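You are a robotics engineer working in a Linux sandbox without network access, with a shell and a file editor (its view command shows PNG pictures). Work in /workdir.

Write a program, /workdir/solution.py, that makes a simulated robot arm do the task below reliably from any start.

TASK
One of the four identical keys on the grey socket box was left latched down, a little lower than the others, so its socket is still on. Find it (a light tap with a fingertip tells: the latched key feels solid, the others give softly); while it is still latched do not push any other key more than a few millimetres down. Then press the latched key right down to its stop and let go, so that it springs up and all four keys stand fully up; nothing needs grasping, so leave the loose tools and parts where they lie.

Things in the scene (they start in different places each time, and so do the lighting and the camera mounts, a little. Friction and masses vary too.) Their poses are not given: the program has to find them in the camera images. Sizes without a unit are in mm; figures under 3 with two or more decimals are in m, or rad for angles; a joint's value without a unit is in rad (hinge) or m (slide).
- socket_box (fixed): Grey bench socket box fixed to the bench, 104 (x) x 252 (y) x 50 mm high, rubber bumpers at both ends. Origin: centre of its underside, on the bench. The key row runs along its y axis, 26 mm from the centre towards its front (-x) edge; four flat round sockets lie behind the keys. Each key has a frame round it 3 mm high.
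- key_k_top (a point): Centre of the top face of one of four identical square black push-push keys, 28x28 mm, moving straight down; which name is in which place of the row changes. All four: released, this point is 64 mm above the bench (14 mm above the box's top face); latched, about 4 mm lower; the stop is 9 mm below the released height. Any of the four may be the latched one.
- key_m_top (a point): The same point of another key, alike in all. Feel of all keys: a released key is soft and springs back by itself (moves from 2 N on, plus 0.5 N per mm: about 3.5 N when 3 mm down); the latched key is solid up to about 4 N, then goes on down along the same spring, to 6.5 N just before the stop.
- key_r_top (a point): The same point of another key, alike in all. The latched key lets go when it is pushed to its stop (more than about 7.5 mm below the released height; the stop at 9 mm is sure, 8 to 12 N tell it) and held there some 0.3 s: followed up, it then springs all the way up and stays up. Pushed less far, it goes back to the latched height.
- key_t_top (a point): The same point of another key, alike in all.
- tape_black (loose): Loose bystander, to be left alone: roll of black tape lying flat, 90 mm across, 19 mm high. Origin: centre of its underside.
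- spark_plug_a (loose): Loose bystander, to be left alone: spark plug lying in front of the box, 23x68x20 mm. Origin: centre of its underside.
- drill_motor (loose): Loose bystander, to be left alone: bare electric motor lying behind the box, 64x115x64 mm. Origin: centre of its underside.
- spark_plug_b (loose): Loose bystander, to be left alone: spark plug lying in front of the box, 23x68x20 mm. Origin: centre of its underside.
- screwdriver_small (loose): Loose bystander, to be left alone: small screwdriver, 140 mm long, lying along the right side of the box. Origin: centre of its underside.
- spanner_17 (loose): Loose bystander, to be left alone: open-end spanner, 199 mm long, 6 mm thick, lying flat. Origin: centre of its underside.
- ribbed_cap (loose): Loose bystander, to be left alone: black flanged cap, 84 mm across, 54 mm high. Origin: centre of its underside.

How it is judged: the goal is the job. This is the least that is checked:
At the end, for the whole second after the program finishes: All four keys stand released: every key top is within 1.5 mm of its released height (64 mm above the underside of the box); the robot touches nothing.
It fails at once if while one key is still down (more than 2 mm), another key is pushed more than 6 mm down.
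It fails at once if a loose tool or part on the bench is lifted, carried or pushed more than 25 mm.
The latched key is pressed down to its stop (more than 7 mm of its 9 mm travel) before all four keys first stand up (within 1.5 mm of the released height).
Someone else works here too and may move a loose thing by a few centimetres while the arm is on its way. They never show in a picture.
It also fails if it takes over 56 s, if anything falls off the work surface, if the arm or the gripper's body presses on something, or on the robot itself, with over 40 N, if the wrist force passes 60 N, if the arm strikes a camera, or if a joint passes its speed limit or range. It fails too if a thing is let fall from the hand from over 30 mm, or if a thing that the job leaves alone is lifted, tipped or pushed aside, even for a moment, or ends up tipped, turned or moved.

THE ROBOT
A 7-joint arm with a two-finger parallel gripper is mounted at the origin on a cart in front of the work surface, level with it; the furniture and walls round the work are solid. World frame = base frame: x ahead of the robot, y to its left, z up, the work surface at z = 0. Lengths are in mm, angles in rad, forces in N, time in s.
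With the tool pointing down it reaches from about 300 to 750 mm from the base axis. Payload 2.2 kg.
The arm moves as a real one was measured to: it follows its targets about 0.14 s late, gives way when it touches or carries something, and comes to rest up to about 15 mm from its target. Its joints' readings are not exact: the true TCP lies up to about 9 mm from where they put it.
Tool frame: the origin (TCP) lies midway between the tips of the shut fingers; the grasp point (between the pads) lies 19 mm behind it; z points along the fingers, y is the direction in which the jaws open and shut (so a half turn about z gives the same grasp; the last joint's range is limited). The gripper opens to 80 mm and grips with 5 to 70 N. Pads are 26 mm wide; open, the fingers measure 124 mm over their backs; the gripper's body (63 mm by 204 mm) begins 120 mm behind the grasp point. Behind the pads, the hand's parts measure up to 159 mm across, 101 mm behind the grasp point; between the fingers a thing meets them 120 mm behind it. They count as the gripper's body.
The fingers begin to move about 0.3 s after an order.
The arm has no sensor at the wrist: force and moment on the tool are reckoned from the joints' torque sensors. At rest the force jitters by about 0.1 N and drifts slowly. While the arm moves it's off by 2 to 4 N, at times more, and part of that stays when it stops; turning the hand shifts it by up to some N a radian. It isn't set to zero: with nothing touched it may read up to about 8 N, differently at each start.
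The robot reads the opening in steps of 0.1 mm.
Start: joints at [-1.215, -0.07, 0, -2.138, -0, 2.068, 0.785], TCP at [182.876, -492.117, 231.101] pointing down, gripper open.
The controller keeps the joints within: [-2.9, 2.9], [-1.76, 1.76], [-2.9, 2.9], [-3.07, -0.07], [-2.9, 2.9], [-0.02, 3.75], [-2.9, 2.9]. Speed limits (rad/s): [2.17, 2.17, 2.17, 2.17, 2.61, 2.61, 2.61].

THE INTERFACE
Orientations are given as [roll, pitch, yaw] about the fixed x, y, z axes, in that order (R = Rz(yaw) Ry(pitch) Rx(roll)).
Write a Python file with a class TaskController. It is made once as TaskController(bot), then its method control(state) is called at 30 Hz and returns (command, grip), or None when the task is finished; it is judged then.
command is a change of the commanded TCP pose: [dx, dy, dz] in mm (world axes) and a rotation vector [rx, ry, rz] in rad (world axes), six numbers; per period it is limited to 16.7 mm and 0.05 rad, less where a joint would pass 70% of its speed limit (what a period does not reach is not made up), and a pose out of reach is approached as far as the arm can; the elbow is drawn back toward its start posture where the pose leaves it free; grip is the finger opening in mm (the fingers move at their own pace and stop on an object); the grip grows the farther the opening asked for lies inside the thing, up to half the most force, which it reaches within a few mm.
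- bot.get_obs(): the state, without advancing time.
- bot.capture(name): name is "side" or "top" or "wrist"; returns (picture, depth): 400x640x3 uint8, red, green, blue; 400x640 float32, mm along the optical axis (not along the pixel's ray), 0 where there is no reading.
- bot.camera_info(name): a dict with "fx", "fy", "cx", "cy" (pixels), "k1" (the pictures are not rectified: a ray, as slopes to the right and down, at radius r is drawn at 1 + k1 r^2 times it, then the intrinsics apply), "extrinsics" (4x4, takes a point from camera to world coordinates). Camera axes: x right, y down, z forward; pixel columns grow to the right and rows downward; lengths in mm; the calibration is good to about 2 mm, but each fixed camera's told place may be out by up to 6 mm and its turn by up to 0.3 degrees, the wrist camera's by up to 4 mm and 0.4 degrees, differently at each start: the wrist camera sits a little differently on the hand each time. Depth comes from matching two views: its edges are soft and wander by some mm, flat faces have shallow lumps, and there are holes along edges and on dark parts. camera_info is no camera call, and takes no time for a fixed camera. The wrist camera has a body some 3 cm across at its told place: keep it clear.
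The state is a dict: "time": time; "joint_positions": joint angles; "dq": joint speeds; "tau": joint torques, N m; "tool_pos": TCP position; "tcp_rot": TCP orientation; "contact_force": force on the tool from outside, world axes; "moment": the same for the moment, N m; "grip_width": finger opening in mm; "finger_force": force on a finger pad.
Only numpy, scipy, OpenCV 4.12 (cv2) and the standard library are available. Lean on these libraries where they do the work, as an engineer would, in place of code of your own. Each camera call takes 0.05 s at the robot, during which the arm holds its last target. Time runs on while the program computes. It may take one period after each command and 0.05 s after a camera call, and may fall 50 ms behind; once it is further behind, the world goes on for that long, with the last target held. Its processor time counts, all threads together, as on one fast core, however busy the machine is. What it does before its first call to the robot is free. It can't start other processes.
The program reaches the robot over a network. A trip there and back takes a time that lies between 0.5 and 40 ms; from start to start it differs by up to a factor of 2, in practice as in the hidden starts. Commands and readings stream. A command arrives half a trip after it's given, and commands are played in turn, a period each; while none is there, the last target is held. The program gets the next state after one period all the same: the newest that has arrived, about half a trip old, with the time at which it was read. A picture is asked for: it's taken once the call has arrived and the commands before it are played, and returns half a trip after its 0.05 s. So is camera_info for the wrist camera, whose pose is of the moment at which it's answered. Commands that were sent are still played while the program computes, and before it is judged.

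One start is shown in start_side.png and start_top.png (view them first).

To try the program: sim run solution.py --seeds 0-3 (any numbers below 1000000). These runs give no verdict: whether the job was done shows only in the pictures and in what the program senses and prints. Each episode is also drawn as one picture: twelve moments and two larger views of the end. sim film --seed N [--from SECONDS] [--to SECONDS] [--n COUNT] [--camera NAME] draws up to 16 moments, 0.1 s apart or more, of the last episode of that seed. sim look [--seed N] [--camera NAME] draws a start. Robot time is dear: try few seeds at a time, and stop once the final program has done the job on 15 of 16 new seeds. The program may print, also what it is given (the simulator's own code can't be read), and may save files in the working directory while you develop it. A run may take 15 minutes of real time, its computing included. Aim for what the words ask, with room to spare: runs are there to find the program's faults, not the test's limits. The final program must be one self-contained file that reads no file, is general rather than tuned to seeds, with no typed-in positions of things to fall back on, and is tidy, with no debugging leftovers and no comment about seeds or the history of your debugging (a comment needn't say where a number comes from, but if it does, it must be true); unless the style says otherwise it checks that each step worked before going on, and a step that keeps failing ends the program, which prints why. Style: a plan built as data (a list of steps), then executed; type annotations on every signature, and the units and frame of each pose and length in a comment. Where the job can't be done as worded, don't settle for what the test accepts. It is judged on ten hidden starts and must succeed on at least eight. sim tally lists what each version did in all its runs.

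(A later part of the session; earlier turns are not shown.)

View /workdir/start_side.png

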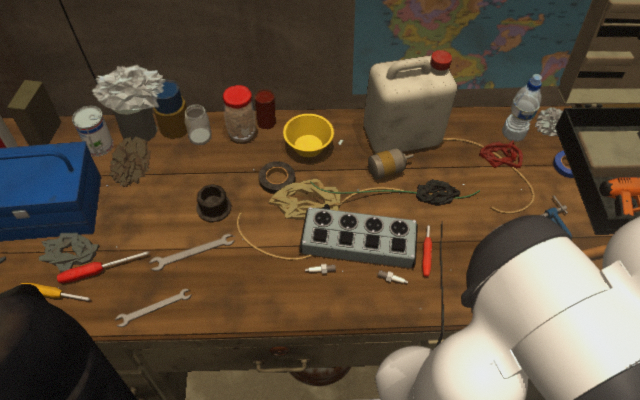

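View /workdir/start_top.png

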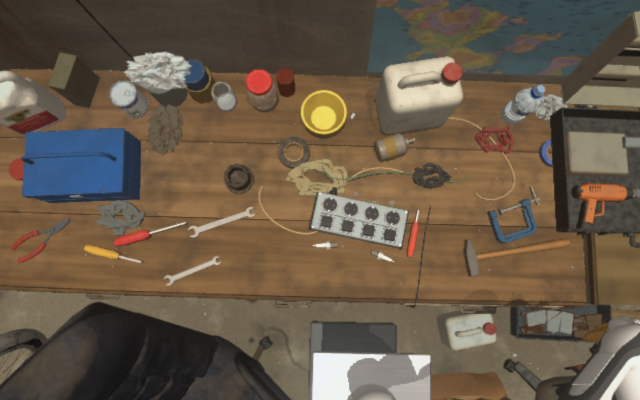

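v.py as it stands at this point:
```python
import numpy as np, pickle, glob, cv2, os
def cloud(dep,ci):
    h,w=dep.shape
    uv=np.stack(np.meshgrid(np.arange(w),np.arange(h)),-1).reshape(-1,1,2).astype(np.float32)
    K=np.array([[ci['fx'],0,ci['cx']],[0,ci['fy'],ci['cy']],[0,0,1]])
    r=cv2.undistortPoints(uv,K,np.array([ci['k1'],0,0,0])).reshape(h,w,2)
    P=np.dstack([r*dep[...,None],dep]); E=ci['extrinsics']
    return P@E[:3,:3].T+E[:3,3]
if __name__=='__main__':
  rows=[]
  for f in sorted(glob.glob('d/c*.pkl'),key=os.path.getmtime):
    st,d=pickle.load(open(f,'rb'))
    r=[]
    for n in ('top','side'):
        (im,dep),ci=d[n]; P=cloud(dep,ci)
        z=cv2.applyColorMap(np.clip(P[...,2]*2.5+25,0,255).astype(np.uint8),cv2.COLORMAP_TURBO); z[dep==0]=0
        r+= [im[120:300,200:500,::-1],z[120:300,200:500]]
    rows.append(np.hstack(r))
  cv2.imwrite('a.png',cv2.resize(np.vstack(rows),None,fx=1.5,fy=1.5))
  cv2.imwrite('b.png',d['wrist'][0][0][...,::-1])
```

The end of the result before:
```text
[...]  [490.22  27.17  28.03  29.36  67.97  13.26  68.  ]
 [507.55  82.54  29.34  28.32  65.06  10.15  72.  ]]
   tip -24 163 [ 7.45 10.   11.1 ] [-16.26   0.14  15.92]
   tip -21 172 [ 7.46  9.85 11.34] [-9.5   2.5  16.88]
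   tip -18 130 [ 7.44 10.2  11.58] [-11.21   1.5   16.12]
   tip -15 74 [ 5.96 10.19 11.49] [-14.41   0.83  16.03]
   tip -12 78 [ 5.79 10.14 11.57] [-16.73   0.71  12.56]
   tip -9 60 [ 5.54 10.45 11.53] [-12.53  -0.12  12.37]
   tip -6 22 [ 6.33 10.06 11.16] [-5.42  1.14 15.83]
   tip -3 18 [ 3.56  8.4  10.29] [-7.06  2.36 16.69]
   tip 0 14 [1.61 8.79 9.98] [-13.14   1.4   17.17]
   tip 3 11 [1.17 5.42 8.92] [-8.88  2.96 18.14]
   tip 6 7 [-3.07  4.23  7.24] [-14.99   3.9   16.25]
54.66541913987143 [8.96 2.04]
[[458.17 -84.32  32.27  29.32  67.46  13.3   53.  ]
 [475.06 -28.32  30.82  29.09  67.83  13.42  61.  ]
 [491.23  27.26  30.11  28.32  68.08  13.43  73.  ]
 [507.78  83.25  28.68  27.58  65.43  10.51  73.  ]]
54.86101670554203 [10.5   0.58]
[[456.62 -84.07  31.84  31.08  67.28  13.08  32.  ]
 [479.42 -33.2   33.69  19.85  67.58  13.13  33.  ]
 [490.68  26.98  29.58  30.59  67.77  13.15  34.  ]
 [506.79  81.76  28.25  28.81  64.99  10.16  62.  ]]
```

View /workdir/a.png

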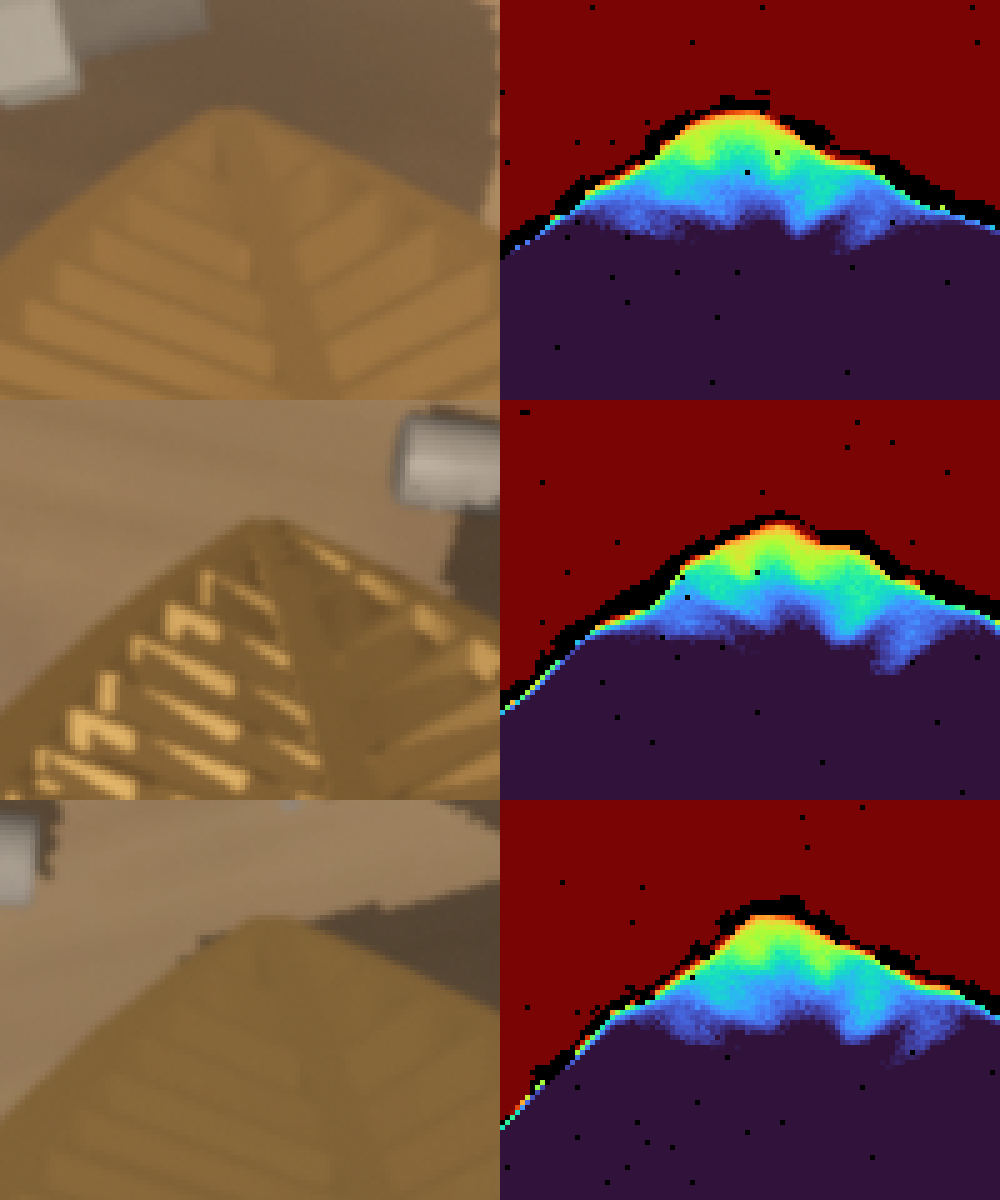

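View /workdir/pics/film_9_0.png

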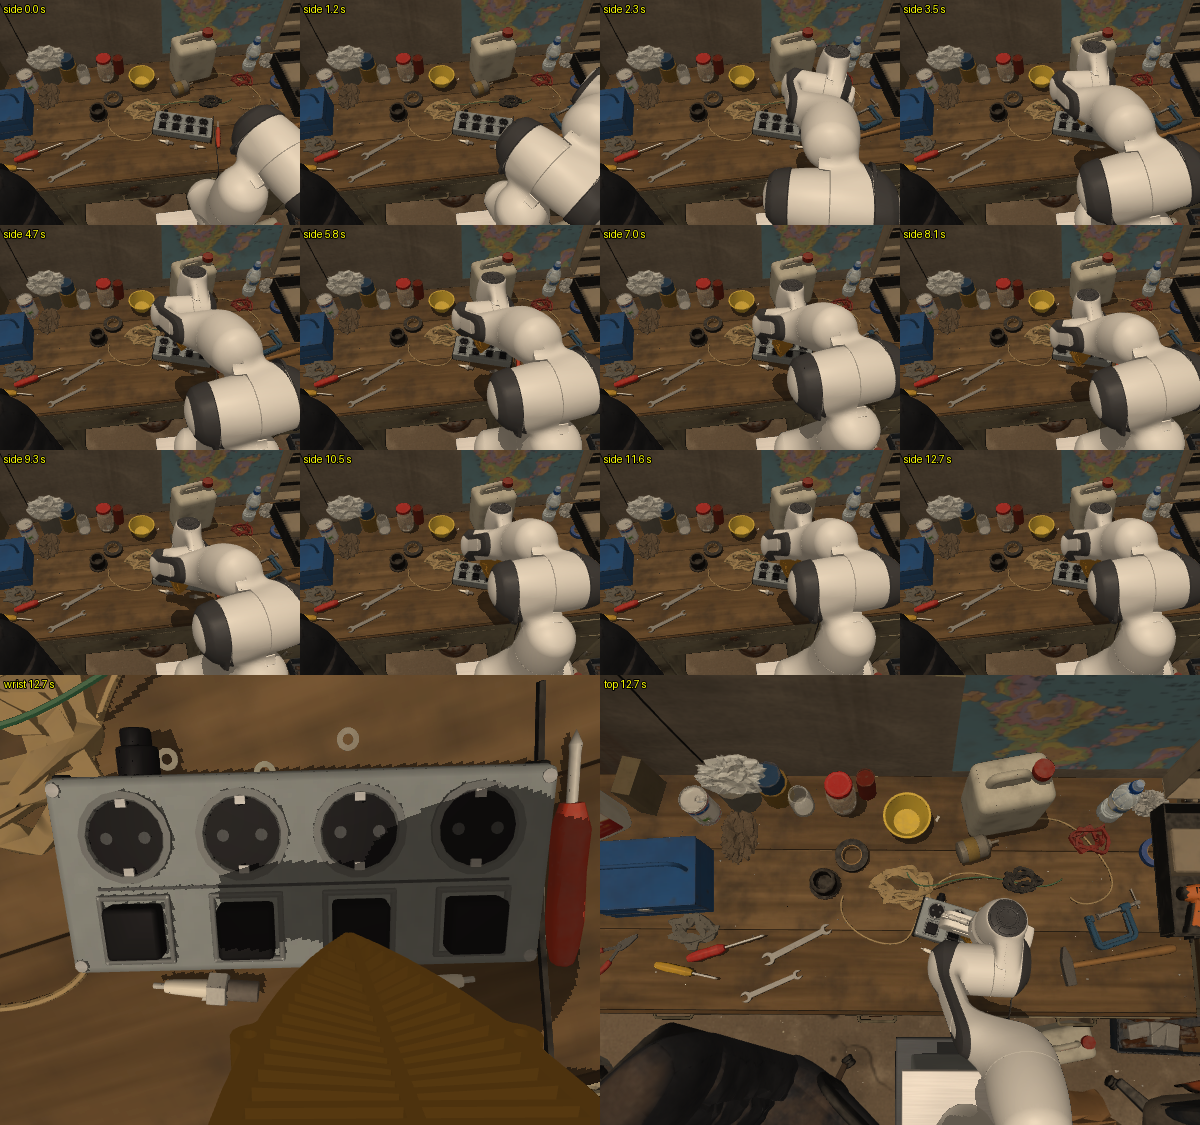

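```bash
cd /workdir; cat > solution.py <<'E'
"""Release the one latched key of the socket box.

A fixed camera finds the box, the wrist camera's depth tells which key stands low, the
shut fingertips press that key to its stop by feel, and a second look checks the result.
No other key is touched.

Lengths are in mm, angles in rad, forces in N, times in s.
World frame: the robot's base frame, z up, the bench at z = 0.
Box frame: origin at the centre of the box's underside, y along the key row, z up.
"""
from __future__ import annotations

from collections import Counter, deque
from dataclasses import dataclass
from typing import Any, Callable, Iterator

import cv2
import numpy as np
from scipy.spatial.transform import Rotation

State = dict[str, Any]
Motion = Iterator[np.ndarray]  # one command a period: mm and rad, world axes

PERIOD = 1 / 30  # s
SHUT = 0.0  # mm, finger opening

BOX_SIZE = (104.0, 252.0)  # mm, along box x and y
BOX_HEIGHT = 50.0  # mm
KEY_SIZE = 28.0  # mm, side of a key's top
KEY_COUNT = 4
RELEASED_HEIGHT = 14.0  # mm, a released key's top above the box's top face
KEY_TRAVEL = 9.0  # mm, from released down to the stop
HEIGHT_TOLERANCE = 1.5  # mm, allowed between a released key's measured and given height
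LEVEL_TOLERANCE = 1.0  # mm, allowed between the heights of released keys
LATCHED_DROP = 2.0  # mm, least by which the latched key stands below all others

# TCP places for looking at the keys (mm, box frame). Each try takes the next one, which
# also moves the arm's shadow: black keys in shadow give few depth readings.
VIEWS = ((-55.0, -20.0, 115.0), (-100.0, -20.0, 150.0), (-40.0, 25.0, 150.0))
FRAMES_PER_VIEW = 3
TRAVEL_HEIGHT = 200.0  # mm, world z of the TCP on arriving over the box
HOVER_GAP = 18.0  # mm, from the TCP down to the key's top before and after a press
AIM_TOLERANCE = 2.0  # mm, TCP from the key's centre, in the world's xy plane
SERVO_GAIN = 2.0  # 1/s

TRAVEL_SPEED = 200.0  # mm/s, mean
TURN_SPEED = 0.6  # rad/s, mean
PRESS_SPEED = 6.0  # mm/s
RISE_SPEED = 15.0  # mm/s
TOUCH_FORCE = 2.5  # N
STOP_FORCE = 10.5  # N
HOLD_TIME = 0.8  # s
DEPTH_MARGIN = 8.0  # mm, allowed between where the stop is felt and where it was seen


class StepFailed(Exception):
    """A step's check did not pass; the message says why."""


@dataclass(frozen=True)
class Step:
    """One entry of the plan. If it fails, the plan goes back to the step `redo_from`."""

    name: str
    action: Callable[[], Motion]
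    redo_from: str
    tries: int = 3


@dataclass(frozen=True)
class Box:
    """The socket box's pose in the world frame."""

    origin: np.ndarray  # mm, world
    yaw: float  # rad, about world z

    def to_world(self, point: tuple[float, float, float]) -> np.ndarray:
        """Take a point (mm, box frame) to the world frame (mm)."""
        return self.origin + Rotation.from_euler("z", self.yaw).apply(point)


@dataclass(frozen=True)
class Key:
    """A key as the wrist camera sees it."""

    top: np.ndarray  # mm, world, centre of the top face
    height: float  # mm, above the box's top face


# ------------------------------------------------------------------------- perception


def pixel_rays(info: dict[str, Any], shape: tuple[int, int]) -> np.ndarray:
    """Each pixel's ray in the camera frame, scaled to z = 1."""
    rows, cols = np.indices(shape, dtype=np.float32)
    matrix = np.array([[info["fx"], 0, info["cx"]], [0, info["fy"], info["cy"]], [0, 0, 1]])
    slopes = cv2.undistortPoints(
        np.dstack([cols, rows]).reshape(-1, 1, 2), matrix, np.array([info["k1"], 0, 0, 0])
    )
    return np.dstack([slopes.reshape(*shape, 2), np.ones(shape, np.float32)])


def blobs(mask: np.ndarray, close: int, opening: int) -> Iterator[np.ndarray]:
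    """The mask's regions, with gaps under `close` and parts under `opening` pixels gone."""
    image = mask.astype(np.uint8)
    for operation, size in ((cv2.MORPH_CLOSE, close), (cv2.MORPH_OPEN, opening)):
        disc = cv2.getStructuringElement(cv2.MORPH_ELLIPSE, (size, size))
        image = cv2.morphologyEx(image, operation, disc)
    count, labels = cv2.connectedComponents(image)
    return (labels == label for label in range(1, count))


def footprint(points: np.ndarray) -> tuple[np.ndarray, np.ndarray, float]:
    """The rectangle round points (mm, world), seen from above.

    Returns its centre (mm, world xy), its short and long side (mm), and the yaw (rad,
    world) of its short side, taken as pointing away from the robot.
    """
    centre, sides, degrees = cv2.minAreaRect(points[:, :2].astype(np.float32))
    if sides[0] > sides[1]:
        degrees += 90
    return np.array(centre), np.sort(sides), float(np.radians((degrees + 90) % 180 - 90))


def detect_box(points: np.ndarray, valid: np.ndarray) -> Box | None:
    """The raised patch of the box's size among a fixed camera's points (mm, world)."""
    raised = valid & (points[..., 2] > BOX_HEIGHT - 18) & (points[..., 2] < BOX_HEIGHT + 35)
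    best, least_misfit = None, 35.0  # mm, in the worse of the two sides
    for blob in blobs(raised, close=7, opening=19):
        centre, sides, yaw = footprint(points[blob & raised])
        misfit = np.abs(sides - BOX_SIZE).max()
        if misfit < least_misfit:
            best, least_misfit = Box(np.append(centre, 0.0), yaw), misfit
    return best


def height_above_lid(points: np.ndarray, over_box: np.ndarray) -> np.ndarray:
    """Heights (mm) of points (mm, world) above a plane fitted to the box's top face."""
    sample = points[over_box][::5]
    if len(sample) < 1000:
        raise StepFailed("the wrist camera does not see the box's top face")
    design = np.column_stack([sample[:, :2], np.ones(len(sample))])
    plane = np.array([0.0, 0.0, np.median(sample[:, 2])])
    for band in (4.0, 2.0, 1.0, 1.0):  # mm
        near = np.abs(sample[:, 2] - design @ plane) < band
        plane = np.linalg.lstsq(design[near], sample[near, 2], rcond=None)[0]
    return points[..., 2] - points[..., :2] @ plane[:2] - plane[2]


def detect_keys(points: np.ndarray, valid: np.ndarray, box: Box) -> list[Key]:
    """The keys, in order along box y, among the wrist camera's points (mm, world)."""
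    axes = Rotation.from_euler("z", box.yaw).as_matrix()
    local = (points - box.origin) @ axes  # mm, box frame
    reach = np.append(np.array(BOX_SIZE) / 2 + 25, 30.0)  # mm, from the top face's centre
    over_box = valid & (np.abs(local - (0, 0, BOX_HEIGHT)) < reach).all(axis=2)
    height = height_above_lid(points, over_box)
    raised = over_box & (np.abs(height - RELEASED_HEIGHT) < 7)
    keys = []
    for blob in blobs(raised, close=15, opening=15):
        centre, sides, _ = footprint(points[blob & raised])
        if np.abs(sides - KEY_SIZE).max() > 8:
            continue
        core = blob & raised & (np.linalg.norm(points[..., :2] - centre, axis=2) < 11)
        if core.sum() >= 50:
            top = np.append(centre, np.median(points[core, 2]))
            keys.append(Key(top, float(np.median(height[core]))))
    if len(keys) != KEY_COUNT:
        raise StepFailed(f"{len(keys)} keys seen instead of {KEY_COUNT}")
    keys.sort(key=lambda key: key.top @ axes[:, 1])
    spacing = np.diff([key.top[:2] for key in keys], axis=0)
    if np.ptp(spacing, axis=0).max() > 8:
        raise StepFailed("the keys seen do not form an even row")
    return keys


def latched_key(keys: list[Key]) -> Key | None:
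    """The one key that stands low, or None if all stand released."""
    lowest, *others = sorted(keys, key=lambda key: key.height)
    heights = np.array([key.height for key in others])
    if (np.ptp(heights) < LEVEL_TOLERANCE
            and abs(heights.mean() - RELEASED_HEIGHT) < HEIGHT_TOLERANCE):
        drop = heights.mean() - lowest.height
        if drop > LATCHED_DROP:
            return lowest
        if drop < LEVEL_TOLERANCE:
            return None
    raise StepFailed(f"the keys' heights are unclear: {describe(keys)}")


def describe(keys: list[Key]) -> str:
    """The keys' heights above the box's top face, as text."""
    return ", ".join(f"{key.height:.1f}" for key in keys) + " mm"


# ------------------------------------------------------------------------- controller


class TaskController:
    """Builds the plan and plays it, one command a period."""

    def __init__(self, bot: Any) -> None:
        self.bot = bot
        self.state: State = {}
        self.forces: deque[float] = deque(maxlen=30)  # N, world z, the latest readings
        self.rays: dict[str, np.ndarray] = {}
        self.looks: Counter[str] = Counter()
        self.box: Box | None = None
        self.key: Key | None = None
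        self.program = self.execute([
            Step("find the box", self.find_box, "find the box", tries=4),
            Step("go over the box", self.go_over_box, "go over the box"),
            Step("find the latched key", self.find_latched_key, "find the latched key"),
            Step("aim at the key", self.aim, "aim at the key"),
            Step("press and let go", self.press, "find the latched key"),
            Step("check the keys", self.check_keys, "aim at the key"),
        ])

    def control(self, state: State) -> tuple[np.ndarray, float] | None:
        """The next command (mm and rad, world axes) and finger opening (mm)."""
        self.state = state
        self.forces.append(state["contact_force"][2])
        command = next(self.program, None)
        return None if command is None else (command, SHUT)

    def execute(self, plan: list[Step]) -> Motion:
        """Run the steps in turn; give up on one that has used all its tries."""
        names = [step.name for step in plan]
        failures: Counter[str] = Counter()
        index = 0
        while index < len(plan):
            step = plan[index]
            try:
                yield from step.action()
                index += 1
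            except StepFailed as error:
                failures[step.name] += 1
                print(f"Step '{step.name}' failed: {error}")
                if failures[step.name] >= step.tries:
                    print(f"Giving up after {step.tries} tries.")
                    return
                index = names.index(step.redo_from)
        print("Done.")
E
echo
```

```bash
cd /workdir; cat > ex2.py <<'E'
exec(open('ex.py').read().replace("class TaskController","class Base").replace("d/e%d","d/f%d"))
def keys(dep,ci):
    P=cloud(dep,ci); ok=dep>0
    m=ok&(abs(P[...,2]-50)<12); A=np.dstack([P[...,:2],np.ones_like(dep)])
    z0=np.median(P[m][:,2]); m&=abs(P[...,2]-z0)<4
    for t in (2,1.2,1):
        c=np.linalg.lstsq(A[m],P[m][:,2],rcond=None)[0]; h=P[...,2]-A@c; m=ok&(abs(h)<t)
    km=(ok&(h>7)&(h<18)).astype(np.uint8)
    km=cv2.morphologyEx(km,cv2.MORPH_CLOSE,np.ones((9,9)));km=cv2.morphologyEx(km,cv2.MORPH_OPEN,np.ones((19,19)))
    n,l=cv2.connectedComponents(km); out=[]
    for i in range(1,n):
        q=(l==i)&ok; cc,s,a=cv2.minAreaRect(P[q][:,:2].astype(np.float32))
        out.append([*cc,np.median(P[q][:,2]),np.median(h[q])])
    return np.array(out)
class TaskController(Base):
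    def run(s):
        e,c,yaw=findbox(s.bot.capture('top')[1],s.bot.camera_info('top'))
        Rb=R.from_euler('z',yaw); r=R.from_euler('xyz',[np.pi,0,yaw])
        W=lambda *v: Rb.apply(v)+np.r_[c,0]
        yield from s.move(W(-55,-20,200),r,3)
        yield from s.move(W(-55,-20,115),r,1); yield from s.wait(.7); s.pic(); s.pic(); s.pic()
        K=keys(s.pics[-1][0][1],s.pics[-1][1]); print(K)
        k=K[K[:,3].argmin(),:3]; g=k+[0,0,20]
        yield from s.move(g,r,1.2); yield from s.wait(.3)
        for i in range(60): yield s.p+(g-s.st['tool_pos'])*2/30,r
        s.pic(); t0=s.st['time']; F=[]
        for i in range(400):
            F.append(s.st['contact_force'][2]); d=(g-s.st['tool_pos'])*2/30; d[2]=-6/30
            if s.st['tool_pos'][2]<k[2]+3: d[:2]=0
            if i>40 and np.mean(F[-3:])-np.mean(F[25:40])>11: break
            yield s.p+d,r
        yield from s.wait(1); s.pic()
        for i in range(70): yield s.p+[0,0,.5],r
        s.box=(k,t0,s.st['time'])
        yield from s.move(W(-55,-20,115),r,1); yield from s.wait(.7); s.pic(); print(keys(s.pics[-1][0][1],s.pics[-1][1]))
E
sim run ex2.py --seeds 3-6; python3 -c "import matplotlib"
```

```text
seed 3: ran (23.0 s, 0.19 s of it while the program computed)
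  peaks (forces smoothed over 0.04 s; joint_speed as a share of its limit): {'wrist_N': 12.34, 'joint_speed': 0.21}
  printed:
    4.8167 [-0.85306108  1.11278141  0.71653961] [0.01337211 0.00574104 0.0082398 ] [-3.3034227   0.90542543  1.49032537]
    4.8167 [-0.85306108  1.11278141  0.71653961] [0.01337211 0.00574104 0.0082398 ] [-3.3034227   0.90542543  1.49032537]
    4.8167 [-0.85306108  1.11278141  0.71653961] [0.01337211 0.00574104 0.0082398 ] [-3.3034227   0.90542543  1.49032537]
    [[ 451.2015686    71.46614838   68.62721433   13.18298525]
     [ 454.43972778   13.54522038   68.73269732   13.11860144]
     [ 456.87088013  -44.64370346   68.95825149   13.18665343]
     [ 459.66403198 -101.46691895   66.04354381   10.0933455 ]]
    8.6083 [-5.08681609  3.42661373  0.09690636] [ 0.00883753 -0.00074935 -0.01718427] [-1.49171858 -0.32378689 -0.77699481]
    17.45 [-0.82474153  2.64071724 17.05381226] [ 0.00982003  0.0018293  -0.0174921 ] [-5.96445947  0.47761206 12.30809263]
    21.5583 [ 6.32172689 -2.61682244 -5.47435214] [0.00145812 0.0047813  0.01422179] [-1.33260225 -0.4511817   1.15015603]
    [[ 450.96917725   71.69268799   68.55107409   13.10853808]
     [ 454.44158936   13.57543945   68.67411392   13.09847882]
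     [ 457.13467407  -45.22006226   68.87467442   13.15874717]
     [ 459.99194336 -102.25370789   69.02213231   13.17880316]]
seed 4: ran (21.77 s, 0.14 s of it while the program computed)
  peaks (forces smoothed over 0.04 s; joint_speed as a share of its limit): {'wrist_N': 12.37, 'joint_speed': 0.23}
  printed:
    4.7583 [-0.88929668  1.10434926  0.40523422] [0.01394483 0.00842032 0.00829908] [ 2.40607566 -2.89678562  0.23743519]
    4.7583 [-0.88929668  1.10434926  0.40523422] [0.01394483 0.00842032 0.00829908] [ 2.40607566 -2.89678562  0.23743519]
    4.7583 [-0.88929668  1.10434926  0.40523422] [0.01394483 0.00842032 0.00829908] [ 2.40607566 -2.89678562  0.23743519]
    [[479.03128052 -46.09256744  58.4692822   10.2655287 ]
     [492.91241455  10.1978159   61.51464158  13.36925413]
     [507.69070435  68.46739197  61.38683295  13.33592648]
     [522.10357666 125.40466309  61.24302657  13.25077491]]
    8.5333 [-5.27618893  2.49210983 -0.00634883] [ 0.00901373  0.00059706 -0.01673207] [ 3.09541221 -0.07449847 -2.01452489]
    16.2083 [-1.62150409  2.08374523 17.61117227] [ 0.00850098  0.00352355 -0.01602118] [-1.58846538 -1.01449481 11.97151622]
    20.3167 [ 7.44053014 -0.83131525 -6.12068066] [0.00313278 0.00391849 0.01355561] [ 1.78920719 -1.79048853 -0.66190797]
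    [[478.82333374 -46.35202026  61.54280393  13.31842571]
     [492.95327759  10.6705122   61.58470094  13.41353091]
     [507.77496338  67.91326141  61.53400688  13.38790455]
     [522.2243042  124.86065674  61.29521214  13.18365701]]
seed 5: ran (22.57 s, 0.2 s of it while the program computed)
  peaks (forces smoothed over 0.04 s; joint_speed as a share of its limit): {'wrist_N': 13.8, 'joint_speed': 0.25}
  printed:
    4.8167 [-0.93226428  0.91253633  0.32574375] [0.01336863 0.00977616 0.00820293] [-0.97216589 -5.26519957  0.99195506]
    4.8167 [-0.93226428  0.91253633  0.32574375] [0.01336863 0.00977616 0.00820293] [-0.97216589 -5.26519957  0.99195506]
    4.8167 [-0.93226428  0.91253633  0.32574375] [0.01336863 0.00977616 0.00820293] [-0.97216589 -5.26519957  0.99195506]
    [[483.50177002  -1.62460518  63.43845341  13.32480174]
     [491.52084351  56.27184677  60.17616428  10.28379973]
     [499.00048828 114.59104919  62.93682136  13.23150846]
     [507.18005371 172.47587585  62.7920801   13.32447857]]
    8.6167 [-5.28188352  0.32101863 -0.38355563] [ 0.00672856  0.00212204 -0.01320003] [-3.12593446 -4.41839604 -1.41143504]
    16.9917 [-3.13617153  0.17267725 19.76040909] [ 0.00325507  0.00514598 -0.01151213] [-7.92024213 -4.72390725 12.49372697]
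    21.1083 [ 7.67067962 -1.9537022  -6.00880341] [0.00024126 0.00386935 0.0137643 ] [-1.47455651 -5.70773403  0.74641313]
    [[483.21655273  -1.57320595  63.38090157  13.31149816]
     [490.94055176  55.40982437  63.32916716  13.40365069]
     [498.5501709  114.8470993   63.15896087  13.38562043]
     [506.66079712 172.43844604  62.87567735  13.26119836]]
seed 6: ran (22.68 s, 0.12 s of it while the program computed)
  peaks (forces smoothed over 0.04 s; joint_speed as a share of its limit): {'wrist_N': 11.34, 'joint_speed': 0.21}
  printed:
    4.7583 [-0.83283545  1.19273483  0.52170774] [0.01392215 0.00687689 0.00832959] [-6.33714949e+00 -4.54683402e-01 -5.65512857e-03]
    4.7583 [-0.83283545  1.19273483  0.52170774] [0.01392215 0.00687689 0.00832959] [-6.33714949e+00 -4.54683402e-01 -5.65512857e-03]
    4.7583 [-0.83283545  1.19273483  0.52170774] [0.01392215 0.00687689 0.00832959] [-6.33714949e+00 -4.54683402e-01 -5.65512857e-03]
    [[479.7406311   34.39177704  68.07867513  13.31351157]
     [475.22790527 -24.64477158  68.20588663  13.32624194]
     [484.73779297  92.2076416   64.83160476  10.20752484]
     [470.74386597 -82.38423157  68.3501824   13.35730062]]
    8.5417 [-5.05308313 -0.95220341 -0.53202005] [0.00883575 0.00273814 0.00604464] [-6.32717781  1.19745649  1.44187384]
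    17.1167 [-2.21922705 -1.02500672 16.45766987] [0.00374096 0.00615723 0.00824378] [-9.12205983  0.07615698 12.04660706]
    21.2333 [ 6.9902708   4.82317946 -5.80076319] [ 0.00870003  0.00455597 -0.01489227] [-5.45069516  0.29392961 -0.86618587]
    [[471.5675354  -82.36383057  68.28250025  13.28782771]
     [475.34158325 -24.4191227   68.28494889  13.38716126]
     [480.59552002  34.57678986  68.09619279  13.30335671]
     [484.43798828  92.79437256  68.03579661  13.33308579]]
seed 3 drawn, picture: /workdir/pics/film_13_3.png
seed 4 drawn, picture: /workdir/pics/film_13_4.png
seed 5 drawn, picture: /workdir/pics/film_13_5.png
seed 6 drawn, picture: /workdir/pics/film_13_6.png
4 run
Traceback (most recent call last):
  File "<string>", line 1, in <module>
    import matplotlib
ModuleNotFoundError: No module named 'matplotlib'
```

```bash
cd /workdir; cat > v4.py <<'E'
from v import *
rows=[];ims=[]
for f in sorted(glob.glob('d/f*.pkl'),key=os.path.getmtime):
    log,pics,(k,t0,t1)=pickle.load(open(f,'rb'))
    L=[(s['time'],*(s['tool_pos']-k),p[2]-k[2],s['contact_force'][2]) for s,p in log if t0-3<s['time']<t1]
    L=np.array(L); im=np.full((420,1300,3),255,np.uint8)
    Y=lambda v:(250-v*9).astype(int); X=((L[:,0]-L[0,0])*85).astype(int)
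    for v in range(-15,26,5): y=int(250-v*9); cv2.line(im,(0,y),(1300,y),(210,)*3); cv2.putText(im,str(v),(0,y),0,.4,(0,0,0))
    for c,col in zip(range(1,6),[(200,0,200),(0,160,0),(255,0,0),(255,200,100),(0,0,255)]):
        cv2.polylines(im,[np.c_[X,Y(L[:,c])].astype(np.int32)],False,col,1,cv2.LINE_AA)
    rows.append(np.hstack([im,cv2.resize(pics[4][0][0][140:280,290:430,::-1],(420,420))]))
cv2.imwrite('a.png',np.vstack(rows))
E
python3 v4.py
```

View /workdir/a.png

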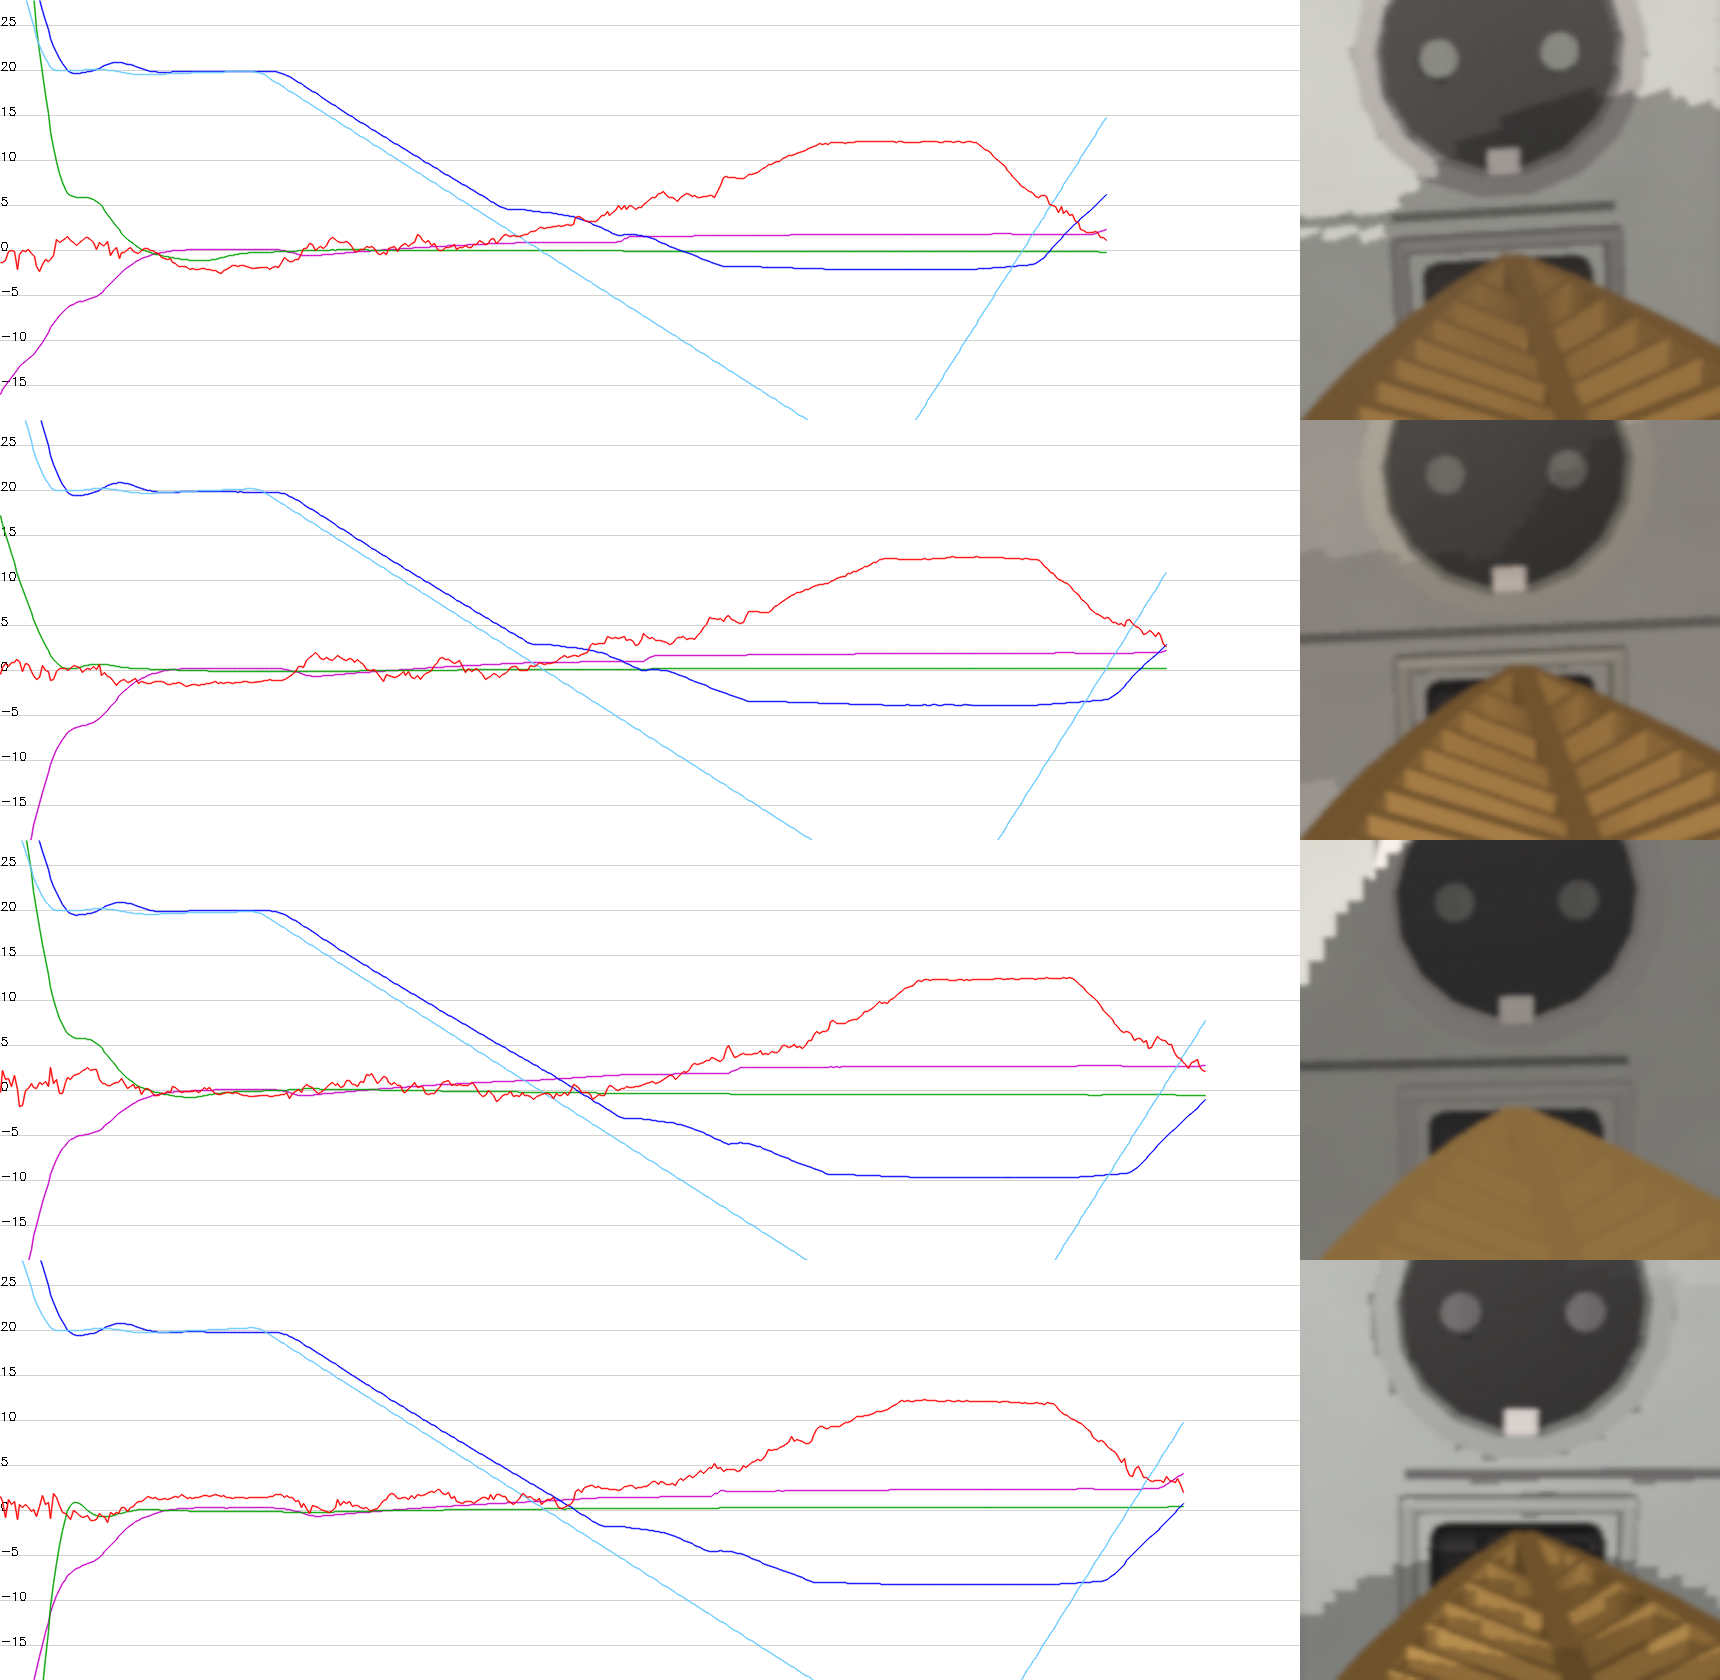

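```bash
cd /workdir; python3 - <<'E'
s=open('solution.py').read()
s=s[:s.index("# ------------------------------------------------------------------------- controller")]
a=s.index("FRAMES_PER_VIEW"); b=s.index("class StepFailed")
s=s[:a]+'''FRAMES_PER_VIEW = 3
TRAVEL_HEIGHT = 200.0  # mm, world z of the TCP on arriving over the box
HOVER_GAP = 22.0  # mm, from the TCP down to the key's top before and after a press
NEAR_GAP = 8.0  # mm, the same gap from where on the fingertips may be touching the key
ARRIVAL_TOLERANCE = 25.0  # mm, TCP from its goal after a free move
AIM_TOLERANCE = 2.0  # mm, TCP from its goal over the key
SERVO_GAIN = 2.0  # 1/s

TRAVEL_SPEED = 200.0  # mm/s, mean
TURN_SPEED = 0.6  # rad/s, mean
PRESS_SPEED = 6.0  # mm/s
RISE_SPEED = 20.0  # mm/s
STOP_FORCE = 9.5  # N, least push that tells the stop
FORCE_LIMIT = 16.0  # N, push at which a press is broken off
STALL_TRAVEL = 0.4  # mm, most the TCP sinks in STALL_TIME when the key is at its stop
STALL_TIME = 0.4  # s
HOLD_TIME = 0.8  # s, at the stop
DEPTH_MARGIN = 12.0  # mm, how far below its expected height the stop is searched for


'''+s[b:]
s=s.replace("KEY_TRAVEL = 9.0  # mm, from released down to the stop","STOP_HEIGHT = 5.0  # mm, a key's top above the box's top face when at its stop")
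s=s.replace('''If it fails, the plan goes back to the step `redo_from`."""''','''If it fails, the plan goes on at the step `on_failure`."""''').replace("    redo_from: str","    on_failure: str")
s+='''# ------------------------------------------------------------------------- controller


def periods(duration: float) -> int:
    """The number of control periods in a duration (s)."""
    return round(duration / PERIOD)


def translation(velocity: np.ndarray) -> np.ndarray:
    """The command that moves the TCP for one period at a velocity (mm/s, world)."""
    return np.append(velocity * PERIOD, np.zeros(3))


class TaskController:
    """Builds the plan and plays it, one command a period."""

    def __init__(self, bot: Any) -> None:
        self.bot = bot
        self.state: State = {}
        self.fixed_cameras = cycle(("top", "side"))
        self.views = cycle(VIEWS)
        self.view = next(self.views)  # mm, box frame
        self.box: Box | None = None
        self.key: Key | None = None  # the key last seen latched
        self.program = self.execute([
            Step("find box", self.find_box, on_failure="find box", tries=4),
            Step("go over box", self.go_over_box, on_failure="go over box"),
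            Step("find latched key", self.find_latched_key, on_failure="find latched key"),
            Step("aim", self.aim, on_failure="aim"),
            Step("press and let go", self.press_and_let_go, on_failure="look again"),
            Step("look again", self.look_at_keys, on_failure="look again"),
            Step("check all up", self.check_all_up, on_failure="aim"),
        ])

    def control(self, state: State) -> tuple[np.ndarray, float] | None:
        """The next command (mm and rad, world axes) and finger opening (mm)."""
        self.state = state
        command = next(self.program, None)
        return None if command is None else (command, SHUT)

    def execute(self, plan: list[Step]) -> Motion:
        """Run the steps in turn; end the program when one has used all its tries."""
        names = [step.name for step in plan]
        failures: Counter[str] = Counter()
        index = 0
        while index < len(plan):
            step = plan[index]
            try:
                yield from step.action()
                index += 1
            except StepFailed as error:
                failures[step.name] += 1
                print(f"Step '{step.name}' failed: {error}.")
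                if failures[step.name] >= step.tries:
                    print(f"Giving up after {step.tries} tries.")
                    return
                index = names.index(step.on_failure)
        print("Done: all four keys stand released.")

    # Steps

    def find_box(self) -> Motion:
        """Locate the box with a fixed camera; each try takes the other one."""
        yield from self.pause(PERIOD)
        camera = next(self.fixed_cameras)
        self.box = detect_box(*self.scan(camera))
        if self.box is None:
            raise StepFailed(f"nothing of the box's size in the {camera} camera's view")

    def go_over_box(self) -> Motion:
        """Cross the bench high up and turn the hand square to the box, pointing down."""
        goal = self.box.to_world((*self.view[:2], TRAVEL_HEIGHT))  # mm, world
        yield from self.glide(goal, Rotation.from_euler("xyz", (np.pi, 0, self.box.yaw)))

    def look_at_keys(self) -> Motion:
        """Measure the keys' heights and note which key, if any, is latched."""
        try:
            yield from self.glide(self.box.to_world(self.view))
            yield from self.pause(0.3)
            keys = detect_keys(*self.scan("wrist"), self.box)
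            self.key = latched_key(keys)
        except StepFailed:
            self.view = next(self.views)
            raise
        print(f"Key heights above the box, right to left: {describe(keys)}.")

    def find_latched_key(self) -> Motion:
        """Look at the keys and insist that one of them stands low."""
        yield from self.look_at_keys()
        if self.key is None:
            self.view = next(self.views)
            raise StepFailed("no key stands lower than the others")

    def aim(self) -> Motion:
        """Bring the TCP over the key's centre and servo out the arm's resting error."""
        goal = self.key.top + (0, 0, HOVER_GAP)  # mm, world
        yield from self.glide(goal)
        on_target = 0
        for _ in range(periods(3.0)):
            error = goal - self.tcp
            on_target = on_target + 1 if np.linalg.norm(error) < AIM_TOLERANCE else 0
            if on_target >= periods(0.5):
                return
            yield translation(SERVO_GAIN * error)
        raise StepFailed("the fingertips do not settle over the key")

    def press_and_let_go(self) -> Motion:
        """Press the key to its stop and hold it; lift off whether or not that worked."""
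        at_stop = yield from self.sink_to_stop()
        if at_stop:
            yield from self.pause(HOLD_TIME)
        yield from self.lift_off()
        if not at_stop:
            raise StepFailed("the key's stop was not felt")

    def check_all_up(self) -> Motion:
        """Judge the last look, with the hand at rest well above the keys."""
        yield from self.pause(PERIOD)
        if self.key is not None:
            raise StepFailed("the key is still latched")

    # Motion and sensing

    @property
    def tcp(self) -> np.ndarray:
        """The TCP's measured position (mm, world)."""
        return np.asarray(self.state["tool_pos"])

    def pause(self, duration: float) -> Motion:
        """Hold the target for a duration (s)."""
        for _ in range(periods(duration)):
            yield np.zeros(6)

    def glide(self, goal: np.ndarray, orientation: Rotation | None = None) -> Motion:
        """Move smoothly and straight to a goal (mm, world) and orientation (world)."""
        shift, turn = goal - self.tcp, np.zeros(3)
        if orientation is not None:
            present = Rotation.from_euler("xyz", self.state["tcp_rot"])
            turn = (orientation * present.inv()).as_rotvec()
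        duration = max(np.linalg.norm(shift) / TRAVEL_SPEED,
                       np.linalg.norm(turn) / TURN_SPEED, 1.0)
        progress = (1 - np.cos(np.linspace(0, np.pi, periods(duration) + 1))) / 2
        for share in np.diff(progress):
            yield share * np.append(shift, turn)
        yield from self.pause(0.4)
        miss = np.linalg.norm(goal - self.tcp)
        if miss > ARRIVAL_TOLERANCE:
            raise StepFailed(f"the arm stopped {miss:.0f} mm from its goal")

    def sink_to_stop(self) -> Generator[np.ndarray, None, bool]:
        """Lower the target until the TCP stalls under load; return whether it did.

        The force reading has an offset that changes with motion, so its zero is taken on
        the way down, before the fingertips can touch.
        """
        top = self.key.top  # mm, world
        floor = top[2] - self.key.height + STOP_HEIGHT - DEPTH_MARGIN  # mm, world z
        free_forces = [self.state["contact_force"][2]]  # N, world z
        forces: deque[float] = deque(maxlen=4)  # N, world z
        heights: deque[float] = deque(maxlen=periods(STALL_TIME) + 1)  # mm, world z
        for _ in range(periods(13.0)):
            forces.append(self.state["contact_force"][2])
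            heights.append(self.tcp[2])
            velocity = np.array([0.0, 0.0, -PRESS_SPEED])  # mm/s, world
            if self.tcp[2] > top[2] + NEAR_GAP:
                free_forces.append(forces[-1])
                velocity[:2] = SERVO_GAIN * (top - self.tcp)[:2]
            push = np.mean(forces) - np.median(free_forces)
            if push > STOP_FORCE and np.ptp(heights) < STALL_TRAVEL:
                return True
            if push > FORCE_LIMIT or self.tcp[2] < floor:
                break
            yield translation(velocity)
        return False

    def lift_off(self) -> Motion:
        """Follow the key straight up until the fingertips are clear of all keys."""
        for _ in range(periods(6.0)):
            if self.tcp[2] > self.key.top[2] + HOVER_GAP:
                return
            yield translation(np.array([0.0, 0.0, RISE_SPEED]))
        raise StepFailed("the fingertips do not come clear of the key")

    def scan(self, camera: str) -> tuple[np.ndarray, np.ndarray]:
        """A camera's points (mm, world), averaged over some frames, and which are valid."""
        frames = np.array([self.bot.capture(camera)[1] for _ in range(FRAMES_PER_VIEW)])
        info = self.bot.camera_info(camera)
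        readings = np.count_nonzero(frames, axis=0)
        depth = frames.sum(axis=0) / np.maximum(readings, 1)  # mm, along the optical axis
        pose = np.asarray(info["extrinsics"])  # camera to world, mm
        points = pixel_rays(info, depth.shape) * depth[..., None]  # mm, camera frame
        return points @ pose[:3, :3].T + pose[:3, 3], readings > 0
'''
s=s.replace("from typing import Any, Callable, Iterator","from itertools import cycle\nfrom typing import Any, Callable, Generator, Iterator")
s=s.replace("Each try takes the next one, which\n# also","A failed look takes the next one,\n# which also")
open('solution.py','w').write(s)
E
cat > t.py <<'E'
from v import *
import solution as S, time
np.set_printoptions(precision=1,suppress=True)
for f in sorted(glob.glob('d/c*.pkl'),key=os.path.getmtime):
    st,d=pickle.load(open(f,'rb'))
    for n in ('top','side'):
        (im,dep),ci=d[n]; P=cloud(dep,ci); t=time.process_time(); b=S.detect_box(P,dep>0)
        r=(dep>0)&(P[...,2]>32)&(P[...,2]<85)
        print(n,b,sorted(round(np.abs(S.footprint(P[x&r])[1]-S.BOX_SIZE).max()) for x in S.blobs(r,7,19))[:3],round(time.process_time()-t,2))
for f in sorted(glob.glob('d/[ef]*.pkl'),key=os.path.getmtime):
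    log,pics,box=pickle.load(open(f,'rb'))
    if 'd/e' in f: b=S.Box(np.r_[box[1],0],box[2]); sel=pics[:3]
    else:
        st=pics[0][2]; y=st['tcp_rot'][2]; b=S.Box(S.Box(st['tool_pos'],y).to_world((55,20,-115)),y); sel=pics[:3]+pics[-1:]
    for (im,dep),ci,st in sel:
        try: K=S.detect_keys(cloud(dep,ci),dep>0,b); print(f,S.describe(K),S.latched_key(K))
        except S.StepFailed as e: print(f,e)
E
python3 t.py
```

```text
top Box(origin=array([512.6,  -3.1,   0. ]), yaw=-0.3271759978189596) [6, 41, 144] 0.02
side Box(origin=array([503.2,   0.6,   0. ]), yaw=-0.3209615114152597) [3, 98, 173] 0.02
top Box(origin=array([495.6, 119.6,   0. ]), yaw=0.19912149206997104) [7, 13, 137] 0.02
side Box(origin=array([503. , 109.8,   0. ]), yaw=0.27485754905883725) [11, 155, 159] 0.02
top Box(origin=array([477.9, -17.2,   0. ]), yaw=0.07196879924511057) [8, 14, 130] 0.02
side Box(origin=array([482.8, -12. ,   0. ]), yaw=0.04845035291840436) [17, 101, 121] 0.01
top Box(origin=array([489.1,  30.6,   0. ]), yaw=0.19896110319332103) [12, 25, 118] 0.02
side Box(origin=array([492.5,  37.5,   0. ]), yaw=0.21219293584559565) [19, 71, 97] 0.02
top Box(origin=array([510.8,  87. ,   0. ]), yaw=-0.24900782560933535) [21, 71, 136] 0.02
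side Box(origin=array([520. ,  88.7,   0. ]), yaw=-0.20611282256364707) [34, 108, 153] 0.02
top Box(origin=array([515.4,  38.6,   0. ]), yaw=-0.2920373182900726) [5, 166, 184] 0.01
side Box(origin=array([520.3,  39.3,   0. ]), yaw=-0.27197932106597733) [17, 157, 168] 0.02
d/e84970096.pkl 13.6, 13.5, 10.5, 13.6 mm Key(top=array([469.6, 130.9,  63.7]), height=10.47933608132989)
d/e84970096.pkl 13.7, 13.6, 10.5, 13.6 mm Key(top=array([469.6, 131.6,  63.7]), height=10.544094402351554)
d/e84970096.pkl 13.8, 13.9, 10.7, 13.8 mm Key(top=array([469.4, 131.7,  63.8]), height=10.711104829776886)
d/e650121443.pkl 13.5, 13.5, 13.5, 10.1 mm Key(top=array([439.2,  99.4,  61.5]), height=10.111568051254704)
d/e650121443.pkl 13.6, 13.6, 13.7, 10.6 mm Key(top=array([438.5, 100.6,  61.8]), height=10.557783263626774)
d/e650121443.pkl 13.8, 13.9, 13.8, 10.8 mm Key(top=array([438.5, 101. ,  62. ]), height=10.782375914693404)
d/e345688285.pkl 13.4, 13.4, 13.4, 10.3 mm Key(top=array([507.3,  81.3,  65.4]), height=10.320323621131934)
d/e345688285.pkl 13.5, 13.6, 13.6, 10.5 mm Key(top=array([508.1,  82.6,  65.3]), height=10.474228610641802)
d/e345688285.pkl 13.6, 13.8, 13.7, 10.8 mm Key(top=array([507.7,  83.1,  65.7]), height=10.81042357163281)
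d/f42303202.pkl 10.5, 13.8, 13.7, 13.4 mm Key(top=array([479. , -45.9,  58.7]), height=10.531731968935155)
d/f42303202.pkl 10.5, 13.9, 13.8, 13.6 mm Key(top=array([478.9, -45.6,  58.7]), height=10.502802184623349)
d/f42303202.pkl 10.6, 13.7, 13.7, 13.6 mm Key(top=array([478.9, -45.8,  58.8]), height=10.589626074459673)
d/f42303202.pkl 13.7, 13.8, 13.8, 13.6 mm None
d/f276631285.pkl 13.7, 10.6, 13.7, 13.7 mm Key(top=array([492. ,  55.9,  60.5]), height=10.572661907637222)
d/f276631285.pkl 13.7, 10.6, 13.7, 13.8 mm Key(top=array([492.4,  55.7,  60.5]), height=10.630985797761234)
d/f276631285.pkl 13.8, 10.5, 13.7, 13.7 mm Key(top=array([491.4,  56.2,  60.3]), height=10.529827430738592)
d/f276631285.pkl 13.7, 13.7, 13.8, 13.7 mm None
d/f853212904.pkl 10.4, 13.5, 13.6, 13.6 mm Key(top=array([ 460.5, -101.8,   66.3]), height=10.415254274886465)
d/f853212904.pkl 10.4, 13.5, 13.5, 13.5 mm Key(top=array([ 460.3, -101.5,   66.3]), height=10.403637556419945)
d/f853212904.pkl 10.4, 13.5, 13.5, 13.6 mm Key(top=array([ 460.2, -101.5,   66.3]), height=10.426222022126716)
d/f853212904.pkl 13.5, 13.5, 13.5, 13.6 mm None
d/f215225819.pkl 13.7, 13.8, 13.7, 10.5 mm Key(top=array([484.4,  91.8,  65.1]), height=10.535442390130278)
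d/f215225819.pkl 13.6, 13.7, 13.6, 10.5 mm Key(top=array([484.6,  91.7,  65.1]), height=10.526704118842744)
d/f215225819.pkl 13.7, 13.7, 13.7, 10.4 mm Key(top=array([484.4,  91.6,  65. ]), height=10.402551380865184)
d/f215225819.pkl 13.7, 13.7, 13.7, 13.8 mm None
```

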